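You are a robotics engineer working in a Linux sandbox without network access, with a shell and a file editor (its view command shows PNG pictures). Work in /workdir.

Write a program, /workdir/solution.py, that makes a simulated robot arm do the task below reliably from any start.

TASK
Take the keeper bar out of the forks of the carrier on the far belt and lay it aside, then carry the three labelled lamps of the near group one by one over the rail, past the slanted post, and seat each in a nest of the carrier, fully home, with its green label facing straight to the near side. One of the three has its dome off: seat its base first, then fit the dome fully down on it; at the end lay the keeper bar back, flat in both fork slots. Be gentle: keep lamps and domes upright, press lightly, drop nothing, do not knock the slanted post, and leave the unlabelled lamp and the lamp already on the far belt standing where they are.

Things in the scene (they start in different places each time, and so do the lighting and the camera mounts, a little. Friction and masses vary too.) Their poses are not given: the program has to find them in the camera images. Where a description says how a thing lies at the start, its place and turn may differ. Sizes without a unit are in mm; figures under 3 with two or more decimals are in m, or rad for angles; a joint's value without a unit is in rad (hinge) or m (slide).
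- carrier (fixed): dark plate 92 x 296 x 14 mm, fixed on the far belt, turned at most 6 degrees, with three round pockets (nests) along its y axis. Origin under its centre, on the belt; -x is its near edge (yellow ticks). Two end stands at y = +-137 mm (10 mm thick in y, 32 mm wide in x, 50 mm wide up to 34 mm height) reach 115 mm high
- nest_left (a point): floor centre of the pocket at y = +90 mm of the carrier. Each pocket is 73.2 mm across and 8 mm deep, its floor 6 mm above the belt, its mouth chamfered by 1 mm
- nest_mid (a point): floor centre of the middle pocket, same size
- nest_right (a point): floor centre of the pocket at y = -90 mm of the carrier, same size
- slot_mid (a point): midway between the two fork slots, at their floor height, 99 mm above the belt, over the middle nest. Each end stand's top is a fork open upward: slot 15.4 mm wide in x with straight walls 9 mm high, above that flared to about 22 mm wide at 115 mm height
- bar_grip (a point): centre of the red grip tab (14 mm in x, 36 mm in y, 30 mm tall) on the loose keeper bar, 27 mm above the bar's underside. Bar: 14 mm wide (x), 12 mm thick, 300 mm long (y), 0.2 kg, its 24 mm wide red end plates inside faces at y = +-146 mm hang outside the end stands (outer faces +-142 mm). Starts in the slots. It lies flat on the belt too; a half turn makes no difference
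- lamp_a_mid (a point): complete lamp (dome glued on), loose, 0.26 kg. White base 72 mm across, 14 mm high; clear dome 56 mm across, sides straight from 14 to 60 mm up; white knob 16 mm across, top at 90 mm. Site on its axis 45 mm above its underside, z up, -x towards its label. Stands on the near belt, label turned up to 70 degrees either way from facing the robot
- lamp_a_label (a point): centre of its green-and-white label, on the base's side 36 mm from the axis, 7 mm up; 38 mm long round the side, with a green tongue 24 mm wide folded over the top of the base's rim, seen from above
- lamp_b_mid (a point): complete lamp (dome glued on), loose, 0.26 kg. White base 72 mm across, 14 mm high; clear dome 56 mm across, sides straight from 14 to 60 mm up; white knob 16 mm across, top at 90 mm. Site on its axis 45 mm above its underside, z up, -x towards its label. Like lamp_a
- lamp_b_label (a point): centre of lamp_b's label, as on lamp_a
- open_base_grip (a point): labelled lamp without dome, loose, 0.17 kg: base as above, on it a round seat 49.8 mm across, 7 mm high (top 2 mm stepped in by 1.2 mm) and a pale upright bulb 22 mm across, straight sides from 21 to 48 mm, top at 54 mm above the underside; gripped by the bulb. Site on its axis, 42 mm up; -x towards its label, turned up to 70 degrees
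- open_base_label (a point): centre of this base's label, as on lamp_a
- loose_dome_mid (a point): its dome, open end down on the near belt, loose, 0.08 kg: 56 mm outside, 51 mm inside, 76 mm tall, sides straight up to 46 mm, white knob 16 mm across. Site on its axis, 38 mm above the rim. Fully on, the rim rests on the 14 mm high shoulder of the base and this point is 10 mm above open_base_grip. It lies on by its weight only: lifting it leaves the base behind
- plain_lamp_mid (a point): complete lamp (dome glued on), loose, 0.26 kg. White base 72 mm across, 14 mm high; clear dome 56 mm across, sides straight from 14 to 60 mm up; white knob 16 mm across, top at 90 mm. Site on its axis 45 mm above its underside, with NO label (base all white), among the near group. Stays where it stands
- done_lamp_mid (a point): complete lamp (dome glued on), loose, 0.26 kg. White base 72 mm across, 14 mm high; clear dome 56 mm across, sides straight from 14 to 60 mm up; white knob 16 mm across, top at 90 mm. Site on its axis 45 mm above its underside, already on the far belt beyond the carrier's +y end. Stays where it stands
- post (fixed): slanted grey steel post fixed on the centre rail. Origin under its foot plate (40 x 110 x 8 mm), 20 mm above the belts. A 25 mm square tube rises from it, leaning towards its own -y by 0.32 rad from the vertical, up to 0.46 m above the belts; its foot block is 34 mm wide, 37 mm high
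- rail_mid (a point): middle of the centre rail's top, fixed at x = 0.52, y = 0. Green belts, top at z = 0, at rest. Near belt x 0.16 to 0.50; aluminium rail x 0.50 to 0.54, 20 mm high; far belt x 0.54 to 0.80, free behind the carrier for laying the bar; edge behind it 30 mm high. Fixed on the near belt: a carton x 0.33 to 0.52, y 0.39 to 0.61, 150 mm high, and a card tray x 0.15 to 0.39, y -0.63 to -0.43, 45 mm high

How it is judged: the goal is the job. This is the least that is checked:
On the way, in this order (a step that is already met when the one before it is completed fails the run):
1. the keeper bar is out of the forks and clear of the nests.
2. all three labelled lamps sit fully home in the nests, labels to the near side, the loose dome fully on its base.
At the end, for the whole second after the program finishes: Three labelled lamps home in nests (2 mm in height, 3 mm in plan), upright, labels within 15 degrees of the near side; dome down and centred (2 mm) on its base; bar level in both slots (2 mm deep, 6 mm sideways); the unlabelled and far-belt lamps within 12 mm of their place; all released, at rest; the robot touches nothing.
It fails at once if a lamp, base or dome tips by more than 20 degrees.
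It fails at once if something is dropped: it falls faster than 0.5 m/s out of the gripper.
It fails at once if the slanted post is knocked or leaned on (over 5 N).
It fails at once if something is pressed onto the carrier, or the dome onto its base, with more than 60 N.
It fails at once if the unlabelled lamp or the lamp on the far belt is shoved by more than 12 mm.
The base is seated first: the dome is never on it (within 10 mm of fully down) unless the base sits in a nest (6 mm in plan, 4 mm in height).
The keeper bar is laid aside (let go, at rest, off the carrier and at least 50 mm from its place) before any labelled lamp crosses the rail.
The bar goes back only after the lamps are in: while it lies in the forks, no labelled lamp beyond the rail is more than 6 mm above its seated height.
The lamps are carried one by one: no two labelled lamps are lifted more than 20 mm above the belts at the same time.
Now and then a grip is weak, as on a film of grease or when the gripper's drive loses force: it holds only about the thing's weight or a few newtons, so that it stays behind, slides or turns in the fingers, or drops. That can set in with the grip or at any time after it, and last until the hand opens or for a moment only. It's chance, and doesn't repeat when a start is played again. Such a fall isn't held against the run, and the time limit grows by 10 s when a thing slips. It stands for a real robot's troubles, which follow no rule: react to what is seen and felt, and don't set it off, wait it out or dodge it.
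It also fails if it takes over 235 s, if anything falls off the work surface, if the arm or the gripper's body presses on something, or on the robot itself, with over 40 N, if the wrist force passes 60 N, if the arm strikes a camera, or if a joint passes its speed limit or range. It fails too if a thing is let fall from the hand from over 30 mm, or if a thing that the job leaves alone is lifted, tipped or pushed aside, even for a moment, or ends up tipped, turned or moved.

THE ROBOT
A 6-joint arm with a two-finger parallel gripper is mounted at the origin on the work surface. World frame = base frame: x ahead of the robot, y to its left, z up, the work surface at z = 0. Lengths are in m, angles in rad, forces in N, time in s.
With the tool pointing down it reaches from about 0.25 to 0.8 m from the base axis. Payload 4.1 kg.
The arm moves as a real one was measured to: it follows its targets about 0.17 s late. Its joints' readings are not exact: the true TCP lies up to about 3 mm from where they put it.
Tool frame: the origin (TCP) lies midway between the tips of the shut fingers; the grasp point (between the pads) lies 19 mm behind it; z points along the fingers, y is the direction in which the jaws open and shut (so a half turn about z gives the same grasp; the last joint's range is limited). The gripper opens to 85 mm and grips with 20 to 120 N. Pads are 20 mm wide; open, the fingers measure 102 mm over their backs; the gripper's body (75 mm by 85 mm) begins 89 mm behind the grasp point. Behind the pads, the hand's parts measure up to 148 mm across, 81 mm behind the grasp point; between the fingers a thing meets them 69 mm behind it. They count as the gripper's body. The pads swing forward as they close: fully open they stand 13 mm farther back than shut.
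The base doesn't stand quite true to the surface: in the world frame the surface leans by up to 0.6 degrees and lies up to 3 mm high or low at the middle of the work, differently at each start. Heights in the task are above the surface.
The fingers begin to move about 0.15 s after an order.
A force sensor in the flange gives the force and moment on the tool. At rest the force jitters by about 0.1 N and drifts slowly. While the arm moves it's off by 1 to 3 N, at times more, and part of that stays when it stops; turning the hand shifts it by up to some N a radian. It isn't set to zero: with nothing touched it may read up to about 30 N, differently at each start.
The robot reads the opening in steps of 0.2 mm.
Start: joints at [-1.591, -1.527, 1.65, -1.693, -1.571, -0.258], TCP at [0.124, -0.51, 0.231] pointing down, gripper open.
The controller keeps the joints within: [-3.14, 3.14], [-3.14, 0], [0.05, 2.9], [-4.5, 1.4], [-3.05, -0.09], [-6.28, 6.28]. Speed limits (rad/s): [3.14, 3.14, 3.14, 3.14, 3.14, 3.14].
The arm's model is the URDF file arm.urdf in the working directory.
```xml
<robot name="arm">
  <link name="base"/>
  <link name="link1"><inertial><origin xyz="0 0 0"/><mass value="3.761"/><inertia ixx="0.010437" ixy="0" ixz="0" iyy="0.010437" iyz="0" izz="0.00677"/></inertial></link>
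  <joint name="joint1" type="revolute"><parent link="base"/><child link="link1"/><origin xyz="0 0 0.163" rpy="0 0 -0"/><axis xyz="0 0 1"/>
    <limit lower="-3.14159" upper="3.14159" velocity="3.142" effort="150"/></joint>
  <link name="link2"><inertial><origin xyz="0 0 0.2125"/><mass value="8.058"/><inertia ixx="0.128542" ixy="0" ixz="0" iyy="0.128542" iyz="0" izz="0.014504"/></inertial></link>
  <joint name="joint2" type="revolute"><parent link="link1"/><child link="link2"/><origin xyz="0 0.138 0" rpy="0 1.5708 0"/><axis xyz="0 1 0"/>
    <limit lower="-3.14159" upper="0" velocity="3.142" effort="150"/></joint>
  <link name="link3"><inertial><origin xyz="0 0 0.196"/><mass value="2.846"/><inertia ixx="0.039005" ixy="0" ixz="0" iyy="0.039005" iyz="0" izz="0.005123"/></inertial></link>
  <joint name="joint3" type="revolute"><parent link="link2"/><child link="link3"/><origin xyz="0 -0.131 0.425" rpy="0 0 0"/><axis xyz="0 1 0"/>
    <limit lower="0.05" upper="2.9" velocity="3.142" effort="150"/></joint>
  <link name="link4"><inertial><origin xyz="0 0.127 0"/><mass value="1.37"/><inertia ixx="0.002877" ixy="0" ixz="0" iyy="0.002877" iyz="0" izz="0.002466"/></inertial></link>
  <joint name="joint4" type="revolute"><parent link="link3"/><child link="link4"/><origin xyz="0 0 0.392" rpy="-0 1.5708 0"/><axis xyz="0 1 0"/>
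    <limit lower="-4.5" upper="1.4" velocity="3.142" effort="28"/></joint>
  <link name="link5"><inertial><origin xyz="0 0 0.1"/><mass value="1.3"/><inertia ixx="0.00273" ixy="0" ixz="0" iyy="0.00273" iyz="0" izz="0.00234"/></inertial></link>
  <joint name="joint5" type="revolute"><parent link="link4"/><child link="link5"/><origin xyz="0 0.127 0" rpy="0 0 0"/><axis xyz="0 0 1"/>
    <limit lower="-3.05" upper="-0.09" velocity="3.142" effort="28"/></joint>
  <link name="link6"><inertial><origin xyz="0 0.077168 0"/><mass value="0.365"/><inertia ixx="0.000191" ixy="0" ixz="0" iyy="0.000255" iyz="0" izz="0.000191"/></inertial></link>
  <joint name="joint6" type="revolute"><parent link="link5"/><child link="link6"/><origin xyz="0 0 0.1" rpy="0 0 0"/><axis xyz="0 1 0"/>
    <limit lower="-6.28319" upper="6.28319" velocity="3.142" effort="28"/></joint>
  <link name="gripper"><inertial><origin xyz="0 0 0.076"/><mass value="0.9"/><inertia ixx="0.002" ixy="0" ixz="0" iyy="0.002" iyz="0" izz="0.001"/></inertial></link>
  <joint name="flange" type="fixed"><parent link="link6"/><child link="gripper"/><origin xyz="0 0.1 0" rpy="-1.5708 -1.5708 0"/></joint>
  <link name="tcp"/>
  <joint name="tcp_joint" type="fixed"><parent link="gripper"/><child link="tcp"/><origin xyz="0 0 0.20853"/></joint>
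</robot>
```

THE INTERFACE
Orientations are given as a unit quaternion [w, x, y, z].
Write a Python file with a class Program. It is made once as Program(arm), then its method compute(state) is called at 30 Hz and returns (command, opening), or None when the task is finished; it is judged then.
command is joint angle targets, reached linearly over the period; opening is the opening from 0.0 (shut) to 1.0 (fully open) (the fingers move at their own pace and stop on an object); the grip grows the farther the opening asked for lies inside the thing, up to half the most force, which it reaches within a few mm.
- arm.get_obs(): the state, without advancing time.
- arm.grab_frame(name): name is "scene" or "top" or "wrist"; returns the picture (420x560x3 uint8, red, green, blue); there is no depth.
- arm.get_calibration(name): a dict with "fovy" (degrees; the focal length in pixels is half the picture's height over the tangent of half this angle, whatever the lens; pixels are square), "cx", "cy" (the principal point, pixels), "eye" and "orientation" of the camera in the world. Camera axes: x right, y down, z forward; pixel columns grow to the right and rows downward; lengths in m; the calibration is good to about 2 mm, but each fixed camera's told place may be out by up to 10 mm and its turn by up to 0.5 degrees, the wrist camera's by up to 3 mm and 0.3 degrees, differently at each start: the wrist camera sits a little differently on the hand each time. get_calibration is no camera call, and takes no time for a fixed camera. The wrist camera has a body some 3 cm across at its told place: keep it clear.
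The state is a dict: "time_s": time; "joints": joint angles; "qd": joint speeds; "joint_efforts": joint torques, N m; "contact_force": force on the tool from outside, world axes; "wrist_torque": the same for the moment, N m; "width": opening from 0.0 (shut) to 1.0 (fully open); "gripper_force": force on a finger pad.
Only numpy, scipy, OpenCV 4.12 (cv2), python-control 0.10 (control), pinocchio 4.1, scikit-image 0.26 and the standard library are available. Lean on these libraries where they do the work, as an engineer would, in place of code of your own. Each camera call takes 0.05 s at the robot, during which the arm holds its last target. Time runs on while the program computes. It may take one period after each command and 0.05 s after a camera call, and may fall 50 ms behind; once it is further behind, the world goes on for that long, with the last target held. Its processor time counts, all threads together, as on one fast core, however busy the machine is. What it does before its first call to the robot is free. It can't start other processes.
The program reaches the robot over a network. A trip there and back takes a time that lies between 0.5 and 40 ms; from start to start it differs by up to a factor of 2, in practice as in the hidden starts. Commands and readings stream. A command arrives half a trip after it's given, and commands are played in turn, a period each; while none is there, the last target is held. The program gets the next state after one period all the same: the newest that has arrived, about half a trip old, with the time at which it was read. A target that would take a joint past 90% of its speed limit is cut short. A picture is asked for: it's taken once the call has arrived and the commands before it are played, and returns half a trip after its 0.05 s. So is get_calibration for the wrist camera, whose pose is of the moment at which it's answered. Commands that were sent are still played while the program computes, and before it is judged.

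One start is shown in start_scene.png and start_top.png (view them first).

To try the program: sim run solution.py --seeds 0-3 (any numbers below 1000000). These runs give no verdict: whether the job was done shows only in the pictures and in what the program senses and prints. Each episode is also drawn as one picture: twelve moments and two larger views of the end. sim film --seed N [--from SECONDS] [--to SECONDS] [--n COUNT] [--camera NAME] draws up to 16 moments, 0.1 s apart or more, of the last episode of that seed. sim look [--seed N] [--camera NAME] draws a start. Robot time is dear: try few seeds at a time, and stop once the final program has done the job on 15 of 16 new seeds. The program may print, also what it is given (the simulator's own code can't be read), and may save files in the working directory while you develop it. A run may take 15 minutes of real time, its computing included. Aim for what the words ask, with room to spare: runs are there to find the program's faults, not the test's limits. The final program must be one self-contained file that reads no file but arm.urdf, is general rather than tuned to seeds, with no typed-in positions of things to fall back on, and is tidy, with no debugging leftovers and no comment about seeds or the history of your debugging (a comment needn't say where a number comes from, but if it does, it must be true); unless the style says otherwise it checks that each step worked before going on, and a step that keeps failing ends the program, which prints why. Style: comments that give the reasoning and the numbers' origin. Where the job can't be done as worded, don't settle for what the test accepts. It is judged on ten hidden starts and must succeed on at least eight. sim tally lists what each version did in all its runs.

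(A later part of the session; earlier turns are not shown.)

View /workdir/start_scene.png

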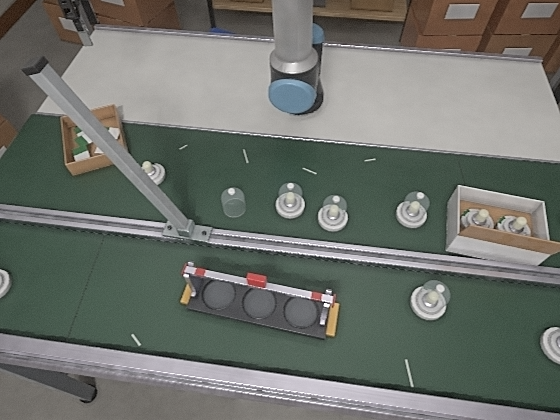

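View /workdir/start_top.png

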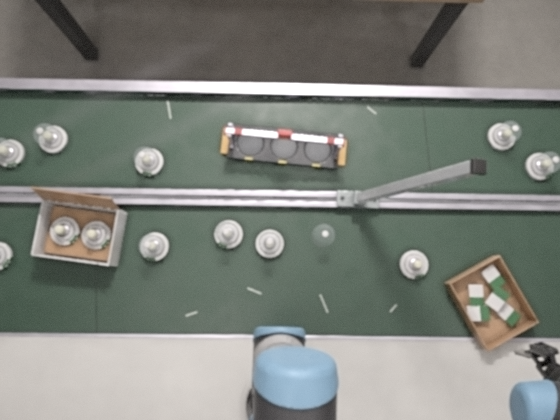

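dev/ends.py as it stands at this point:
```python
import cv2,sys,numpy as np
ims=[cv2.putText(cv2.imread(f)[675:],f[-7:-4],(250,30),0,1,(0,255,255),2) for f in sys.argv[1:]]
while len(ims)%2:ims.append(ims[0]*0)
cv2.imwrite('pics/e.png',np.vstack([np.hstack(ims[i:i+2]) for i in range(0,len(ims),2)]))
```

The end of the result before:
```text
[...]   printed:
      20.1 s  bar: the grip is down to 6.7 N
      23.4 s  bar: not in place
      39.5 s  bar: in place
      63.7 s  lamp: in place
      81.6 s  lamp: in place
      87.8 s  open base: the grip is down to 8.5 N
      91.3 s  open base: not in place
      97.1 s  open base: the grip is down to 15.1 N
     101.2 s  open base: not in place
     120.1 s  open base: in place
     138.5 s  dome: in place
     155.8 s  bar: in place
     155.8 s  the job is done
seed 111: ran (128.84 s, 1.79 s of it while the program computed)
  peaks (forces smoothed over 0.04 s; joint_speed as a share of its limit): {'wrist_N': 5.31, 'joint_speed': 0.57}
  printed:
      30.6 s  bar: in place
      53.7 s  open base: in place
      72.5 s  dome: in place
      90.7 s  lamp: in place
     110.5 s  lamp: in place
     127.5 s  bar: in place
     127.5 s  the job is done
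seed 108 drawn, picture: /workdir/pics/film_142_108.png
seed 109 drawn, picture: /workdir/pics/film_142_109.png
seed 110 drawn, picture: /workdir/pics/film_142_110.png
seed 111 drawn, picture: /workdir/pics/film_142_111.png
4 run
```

```bash
cd /workdir && sim run solution.py --seeds 112-115 2>&1 | tee out_final_d.txt; python3 dev/ends.py $(grep -ho '/workdir/pics/film.*png' out_final_c.txt out_final_d.txt)
```

View /workdir/pics/e.png

```text
seed 112: ran (144.54 s, 3.04 s of it while the program computed)
  peaks (forces smoothed over 0.04 s; joint_speed as a share of its limit): {'wrist_N': 15.85, 'joint_speed': 0.57}
  printed:
      30.2 s  bar: in place
      43.9 s  open base: the grip is down to 11.8 N
      51.5 s  open base: not in place
      68.3 s  open base: in place
      88.1 s  dome: in place
     106.9 s  lamp: in place
     125.6 s  lamp: in place
     143.2 s  bar: in place
     143.2 s  the job is done
seed 113: ran (133.51 s, 1.92 s of it while the program computed)
  peaks (forces smoothed over 0.04 s; joint_speed as a share of its limit): {'wrist_N': 6.63, 'joint_speed': 0.57}
  printed:
      31.1 s  bar: in place
      55.8 s  open base: in place
      75.1 s  dome: in place
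      94.4 s  lamp: in place
     114.6 s  lamp: in place
     132.2 s  bar: in place
     132.2 s  the job is done
seed 114: ran (141.22 s, 3.18 s of it while the program computed)
  peaks (forces smoothed over 0.04 s; joint_speed as a share of its limit): {'wrist_N': 5.54, 'joint_speed': 0.57}
  printed:
      30.8 s  bar: in place
      54.6 s  lamp: in place
      72.3 s  lamp: in place
      92.0 s  open base: in place
      97.7 s  dome: the grip is down to 9.2 N
     101.3 s  dome: not in place
     122.1 s  dome: in place
     139.9 s  bar: in place
     139.9 s  the job is done
seed 115: ran (146.39 s, 4.37 s of it while the program computed)
  peaks (forces smoothed over 0.04 s; joint_speed as a share of its limit): {'wrist_N': 8.09, 'joint_speed': 0.57}
  printed:
      30.8 s  bar: in place
      55.1 s  lamp: in place
      61.4 s  lamp: it slides in the fingers
      65.4 s  lamp: not in place
      86.2 s  lamp: in place
     107.2 s  open base: in place
     127.7 s  dome: in place
     145.1 s  bar: in place
     145.1 s  the job is done
seed 112 drawn, picture: /workdir/pics/film_146_112.png
seed 113 drawn, picture: /workdir/pics/film_146_113.png
seed 114 drawn, picture: /workdir/pics/film_146_114.png
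seed 115 drawn, picture: /workdir/pics/film_146_115.png
4 run
```

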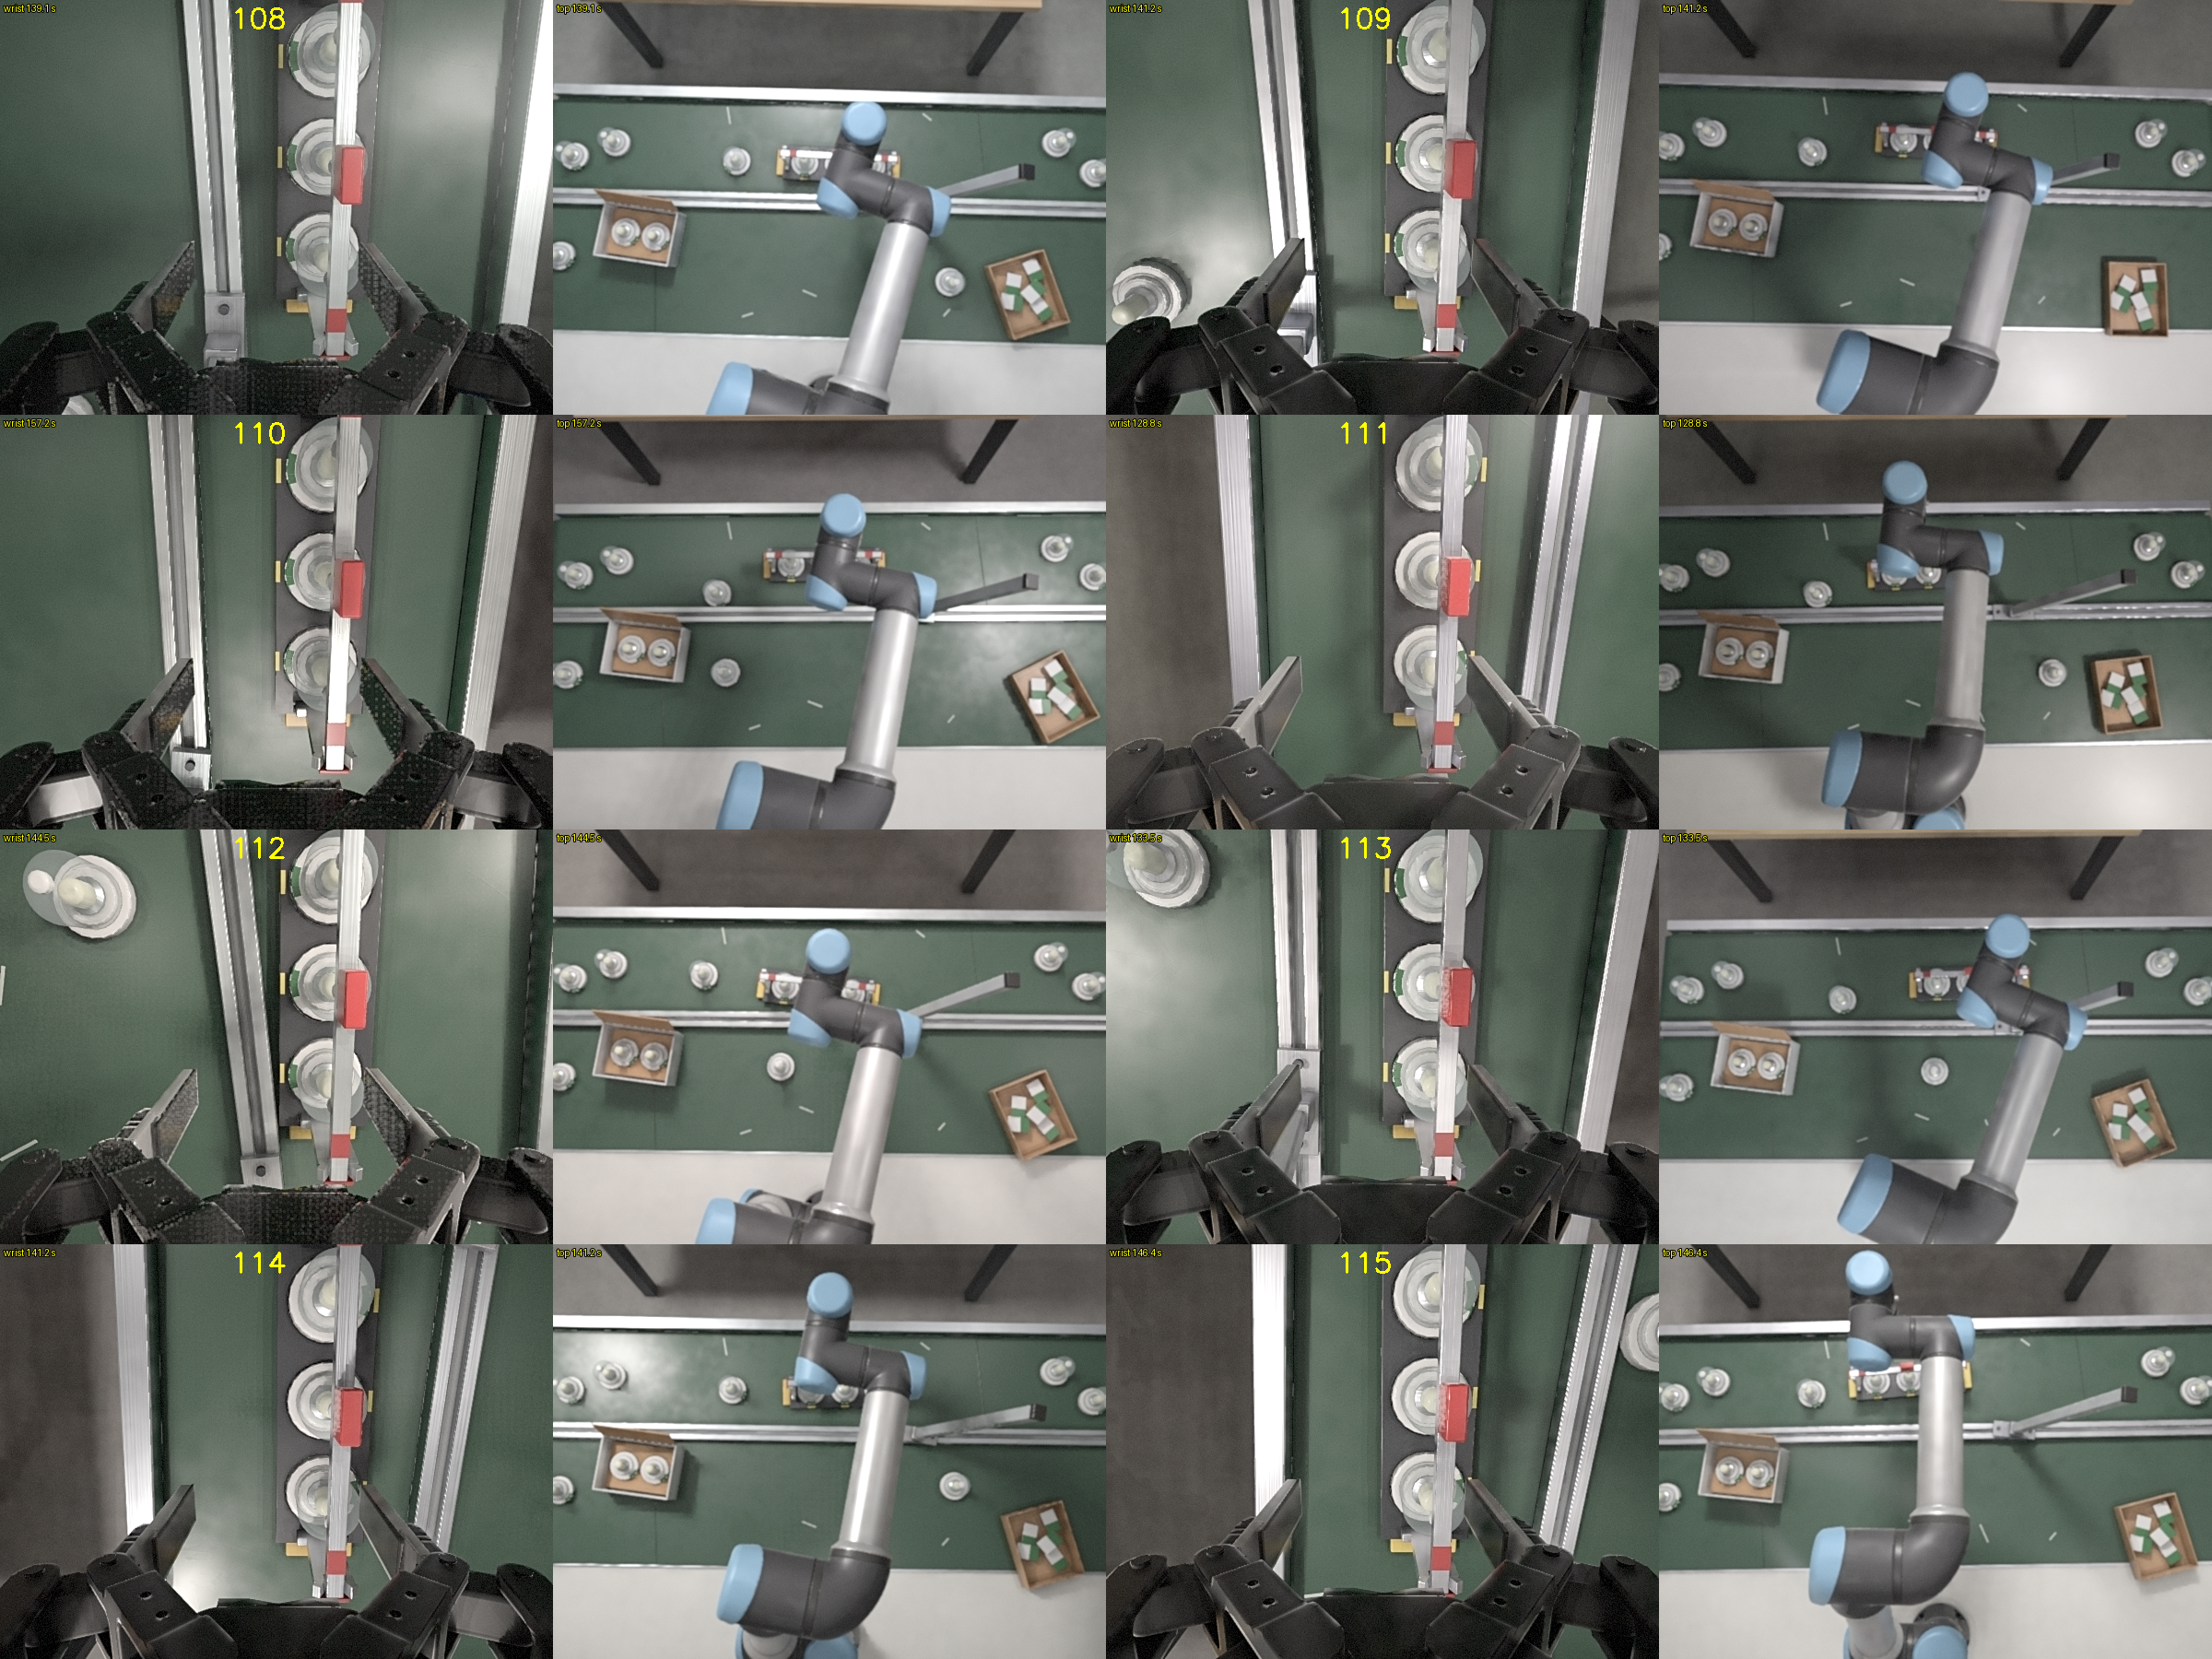

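```bash
cd /workdir && f=$(sim film --seed 112 --from 42.5 --to 50 --n 16 --camera wrist | grep -o '/workdir.*png'); cp $f pics/s.png; sim run solution.py --seeds 116-119 2>&1 | tee out_final_e.txt
```

View /workdir/pics/s.png

```text
seed 116: ran (131.83 s, 1.6 s of it while the program computed)
  peaks (forces smoothed over 0.04 s; joint_speed as a share of its limit): {'wrist_N': 6.38, 'joint_speed': 0.62}
  printed:
      31.1 s  bar: in place
      56.0 s  open base: in place
      73.9 s  dome: in place
      92.7 s  lamp: in place
     113.4 s  lamp: in place
     130.5 s  bar: in place
     130.5 s  the job is done
seed 117: ran (131.57 s, 1.67 s of it while the program computed)
  peaks (forces smoothed over 0.04 s; joint_speed as a share of its limit): {'wrist_N': 5.71, 'joint_speed': 0.57}
  printed:
      30.9 s  bar: in place
      55.1 s  lamp: in place
      74.0 s  lamp: in place
      92.8 s  open base: in place
     112.8 s  dome: in place
     130.3 s  bar: in place
     130.3 s  the job is done
seed 118: ran (133.88 s, 1.79 s of it while the program computed)
  peaks (forces smoothed over 0.04 s; joint_speed as a share of its limit): {'wrist_N': 6.57, 'joint_speed': 0.57}
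  printed:
      30.8 s  bar: in place
      54.8 s  lamp: in place
      73.8 s  lamp: in place
      94.5 s  open base: in place
     114.9 s  dome: in place
     132.6 s  bar: in place
     132.6 s  the job is done
seed 119: ran (142.76 s, 4.12 s of it while the program computed)
  peaks (forces smoothed over 0.04 s; joint_speed as a share of its limit): {'wrist_N': 7.71, 'joint_speed': 0.57}
  printed:
      30.5 s  bar: in place
      55.1 s  lamp: in place
      61.3 s  lamp: it slides in the fingers
      66.5 s  lamp: not in place
      86.3 s  lamp: in place
     105.0 s  open base: in place
     124.2 s  dome: in place
     141.4 s  bar: in place
     141.4 s  the job is done
seed 116 drawn, picture: /workdir/pics/film_150_116.png
seed 117 drawn, picture: /workdir/pics/film_150_117.png
seed 118 drawn, picture: /workdir/pics/film_150_118.png
seed 119 drawn, picture: /workdir/pics/film_150_119.png
4 run
```

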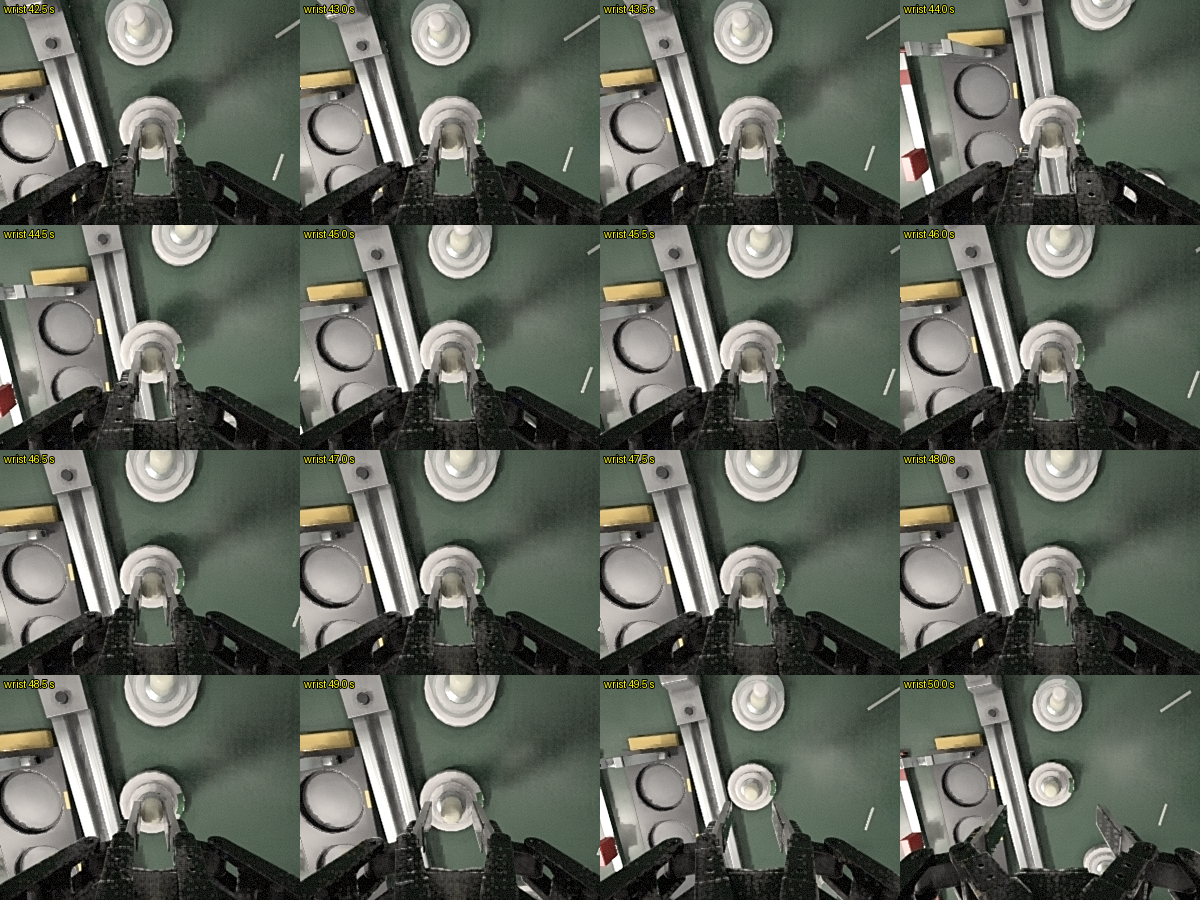

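```bash
cd /workdir && sim run solution.py --seeds 120-123 2>&1 | tee out_final_f.txt; python3 dev/ends.py $(grep -ho '/workdir/pics/film.*png' out_final_e.txt out_final_f.txt); sim tally | tail -12 | cut -c1-300; md5sum solution.py
```

View /workdir/pics/e.png

```text
seed 120: ran (131.57 s, 1.82 s of it while the program computed)
  peaks (forces smoothed over 0.04 s; joint_speed as a share of its limit): {'wrist_N': 7.05, 'joint_speed': 0.57}
  printed:
      30.6 s  bar: in place
      55.1 s  lamp: in place
      75.1 s  lamp: in place
      93.9 s  open base: in place
     112.7 s  dome: in place
     130.2 s  bar: in place
     130.2 s  the job is done
seed 121: ran (151.82 s, 5.17 s of it while the program computed)
  peaks (forces smoothed over 0.04 s; joint_speed as a share of its limit): {'wrist_N': 7.49, 'joint_speed': 0.57}
  printed:
      20.2 s  bar: the grip is down to 13.7 N
      23.5 s  bar: not in place
      39.1 s  bar: in place
      63.8 s  lamp: in place
      84.1 s  open base: in place
     103.0 s  dome: in place
     108.3 s  lamp: the grip is down to 16.2 N
     111.8 s  lamp: not in place
     133.2 s  lamp: in place
     150.5 s  bar: in place
     150.5 s  the job is done
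seed 122: ran (145.52 s, 2.51 s of it while the program computed)
  peaks (forces smoothed over 0.04 s; joint_speed as a share of its limit): {'wrist_N': 5.4, 'joint_speed': 0.57}
  printed:
      30.5 s  bar: in place
      54.6 s  lamp: in place
      73.3 s  lamp: in place
      91.5 s  open base: in place
     110.4 s  dome: in place
     117.7 s  bar: it slides in the fingers
     125.8 s  bar: not in place
     144.2 s  bar: in place
     144.2 s  the job is done
seed 123: ran (138.87 s, 3.57 s of it while the program computed)
  peaks (forces smoothed over 0.04 s; joint_speed as a share of its limit): {'wrist_N': 6.65, 'joint_speed': 0.57}
  printed:
      31.2 s  bar: in place
      56.6 s  lamp: in place
      74.3 s  lamp: in place
      92.8 s  open base: in place
      98.0 s  dome: the grip is down to 14.3 N
     101.5 s  dome: not in place
     120.2 s  dome: in place
     137.6 s  bar: in place
     137.6 s  the job is done
seed 120 drawn, picture: /workdir/pics/film_154_120.png
seed 121 drawn, picture: /workdir/pics/film_154_121.png
seed 122 drawn, picture: /workdir/pics/film_154_122.png
seed 123 drawn, picture: /workdir/pics/film_154_123.png
4 run
version 5, dev/logged.py: 4 runs, on seeds 8-11; peak wrist force 25 N, highest fall 0 mm, largest shift of a thing to be left alone 0 mm
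version 6, dev/logged.py: 4 runs, on seeds 0-3; peak wrist force 6 N, highest fall 0 mm, largest shift of a thing to be left alone 0 mm
version 7, dev/inject.py: 4 runs, on seeds 1,3-5; peak wrist force 18 N, highest fall 114 mm, largest shift of a thing to be left alone 0 mm
version 8, dev/logged.py: 8 runs, on seeds 3-8,12-13; peak wrist force 14 N, highest fall 1 mm, largest shift of a thing to be left alone 0 mm
version 9, dev/logged.py: 6 runs, on seeds 12,26,34,38,41,46; peak wrist force 10 N, highest fall 0 mm, largest shift of a thing to be left alone 0 mm
version 10, dev/offset.py: 2 runs, on seeds 14-15; peak wrist force 12 N, highest fall 0 mm, largest shift of a thing to be left alone 0 mm
version 11, dev/inject.py: 3 runs, on seeds 16-18; peak wrist force 14 N, highest fall 112 mm, largest shift of a thing to be left alone 0 mm
version 12, solution.py: 4 runs, on seeds 100-103; peak wrist force 9 N, highest fall 0 mm, largest shift of a thing to be left alone 0 mm
version 13, dev/logged.py: 1 runs, on seeds 102; peak wrist force 2 N, highest fall 0 mm, largest shift of a thing to be left alone 0 mm
version 14, solution.py: 4 runs, on seeds 104-107; peak wrist force 6 N, highest fall 0 mm, largest shift of a thing to be left alone 0 mm
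version 15, dev/logged.py: 2 runs, on seeds 103,107; peak wrist force 10 N, highest fall 0 mm, largest shift of a thing to be left alone 0 mm
version 16, solution.py as it stands: 16 runs, on seeds 108-123; peak wrist force 16 N, highest fall 0 mm, largest shift of a thing to be left alone 0 mm
3c7227961a9531160f20dfff51380165  solution.py
```

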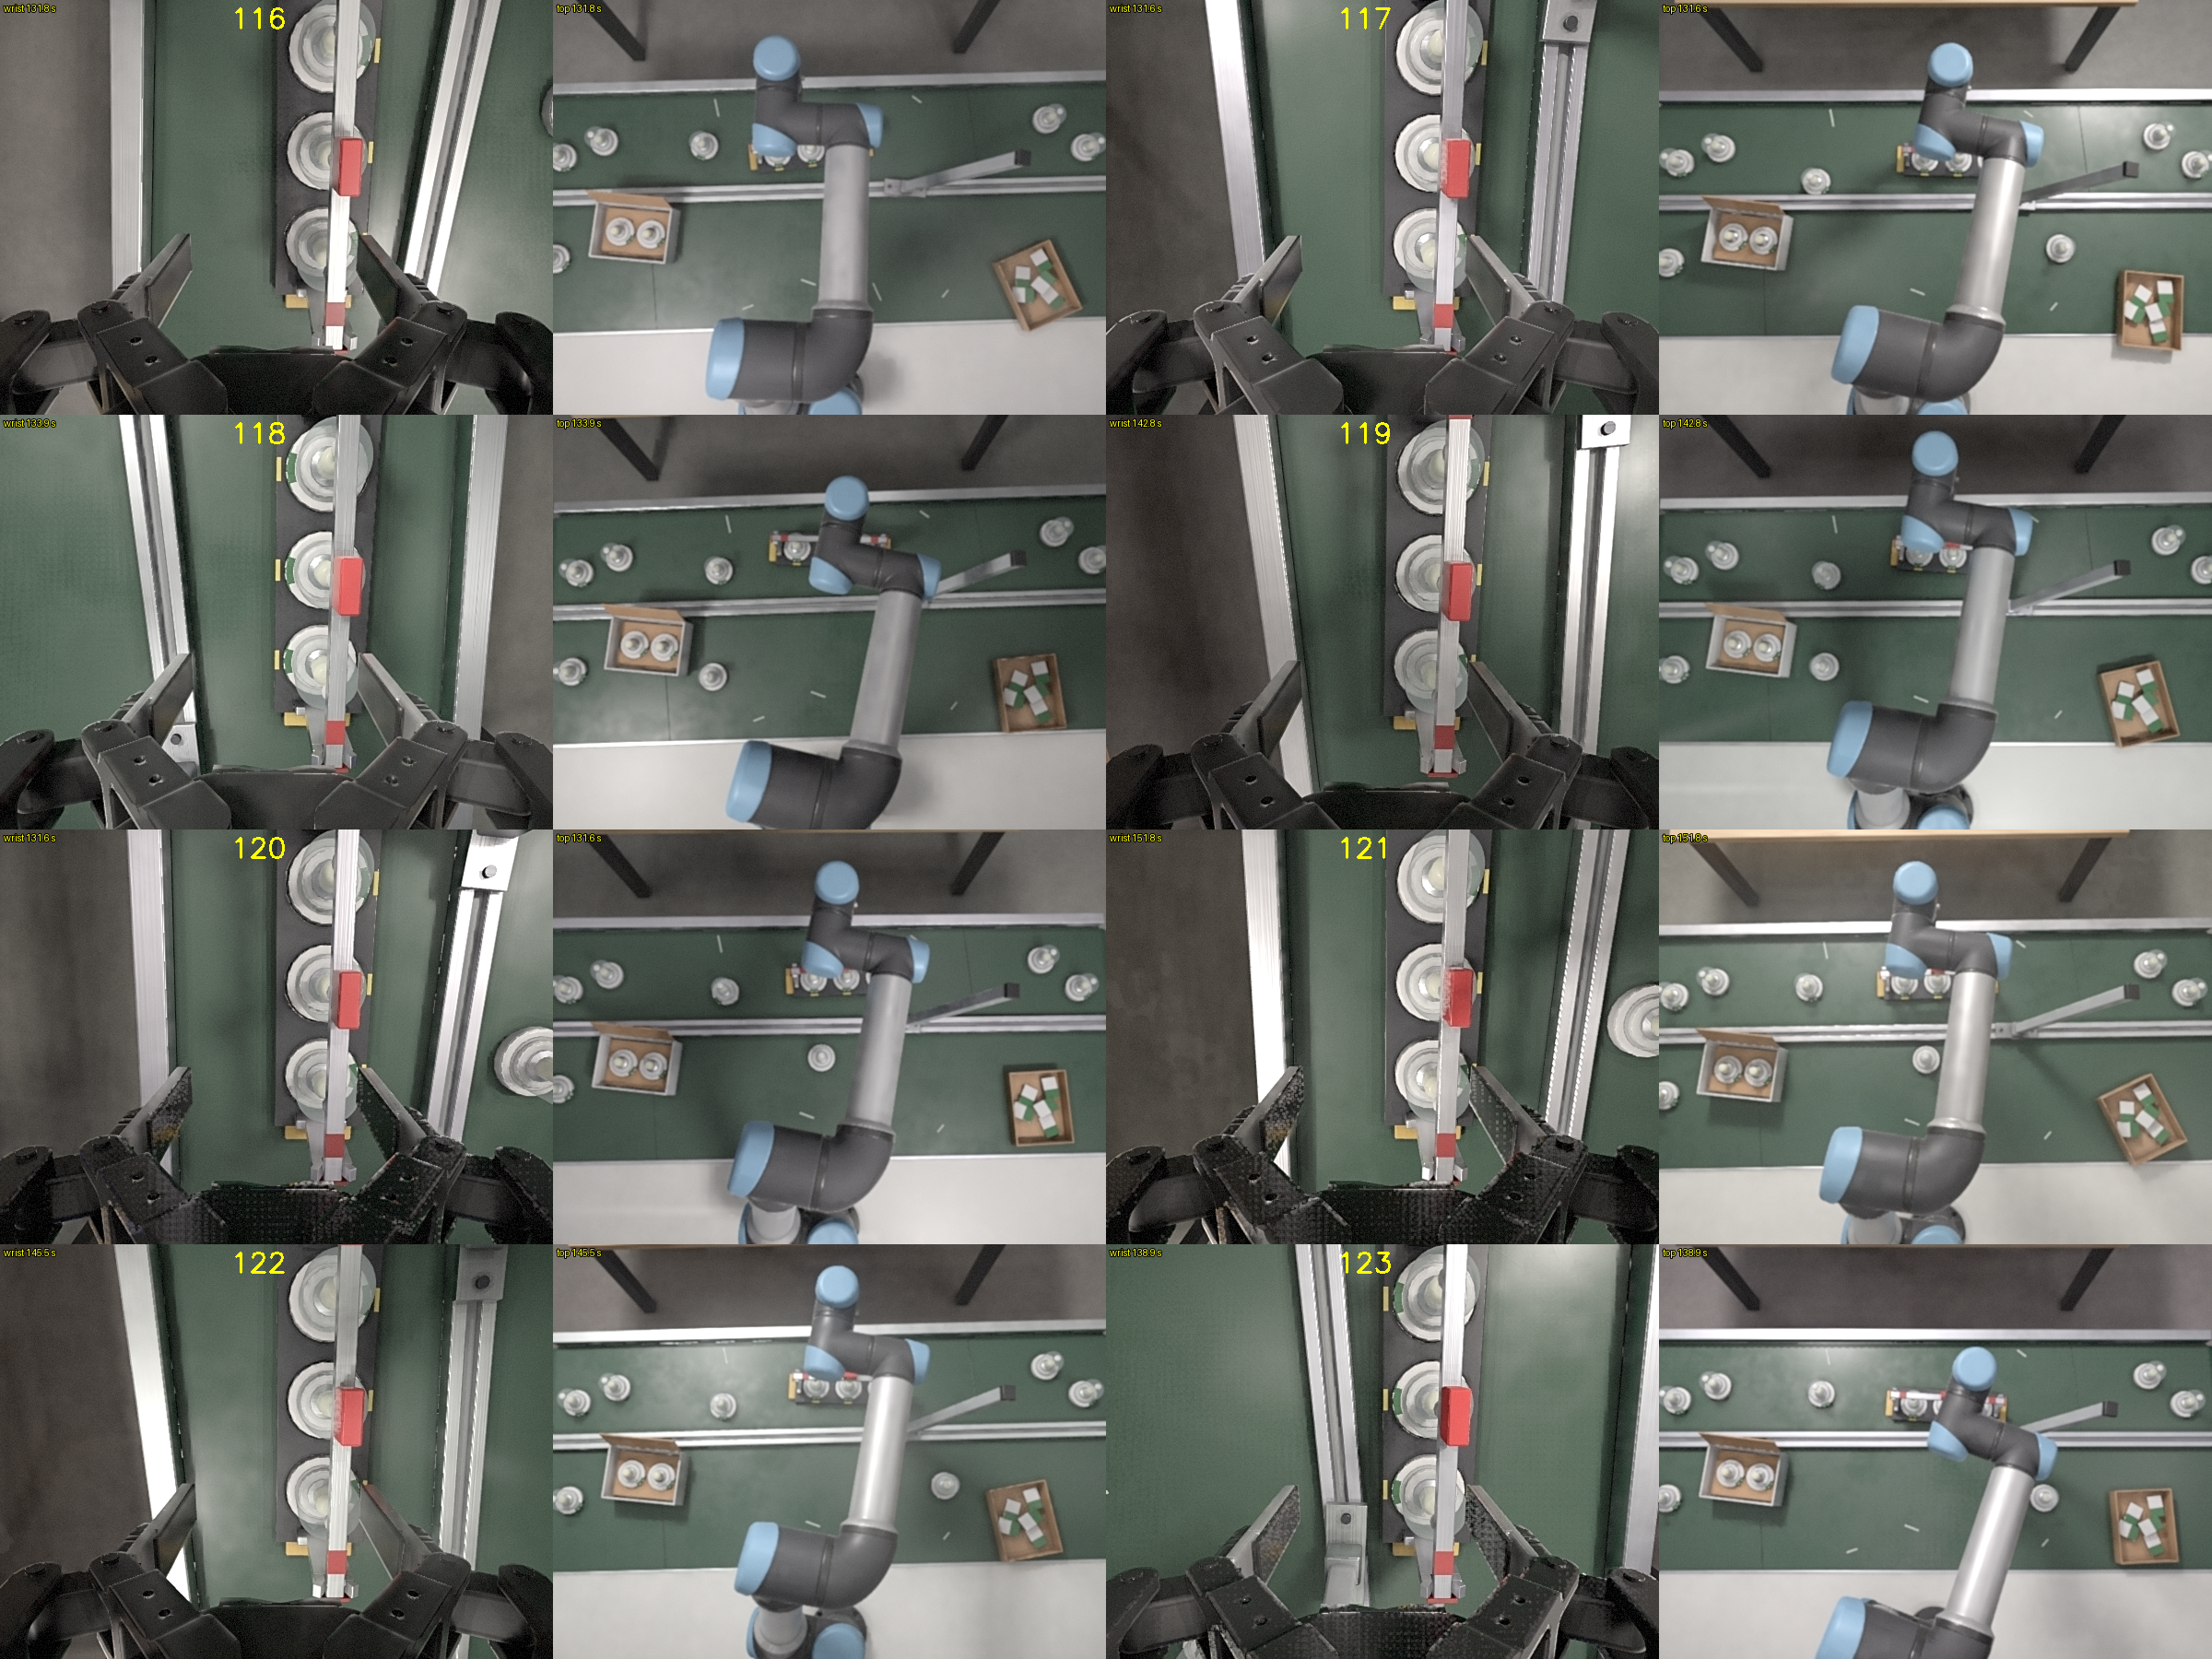

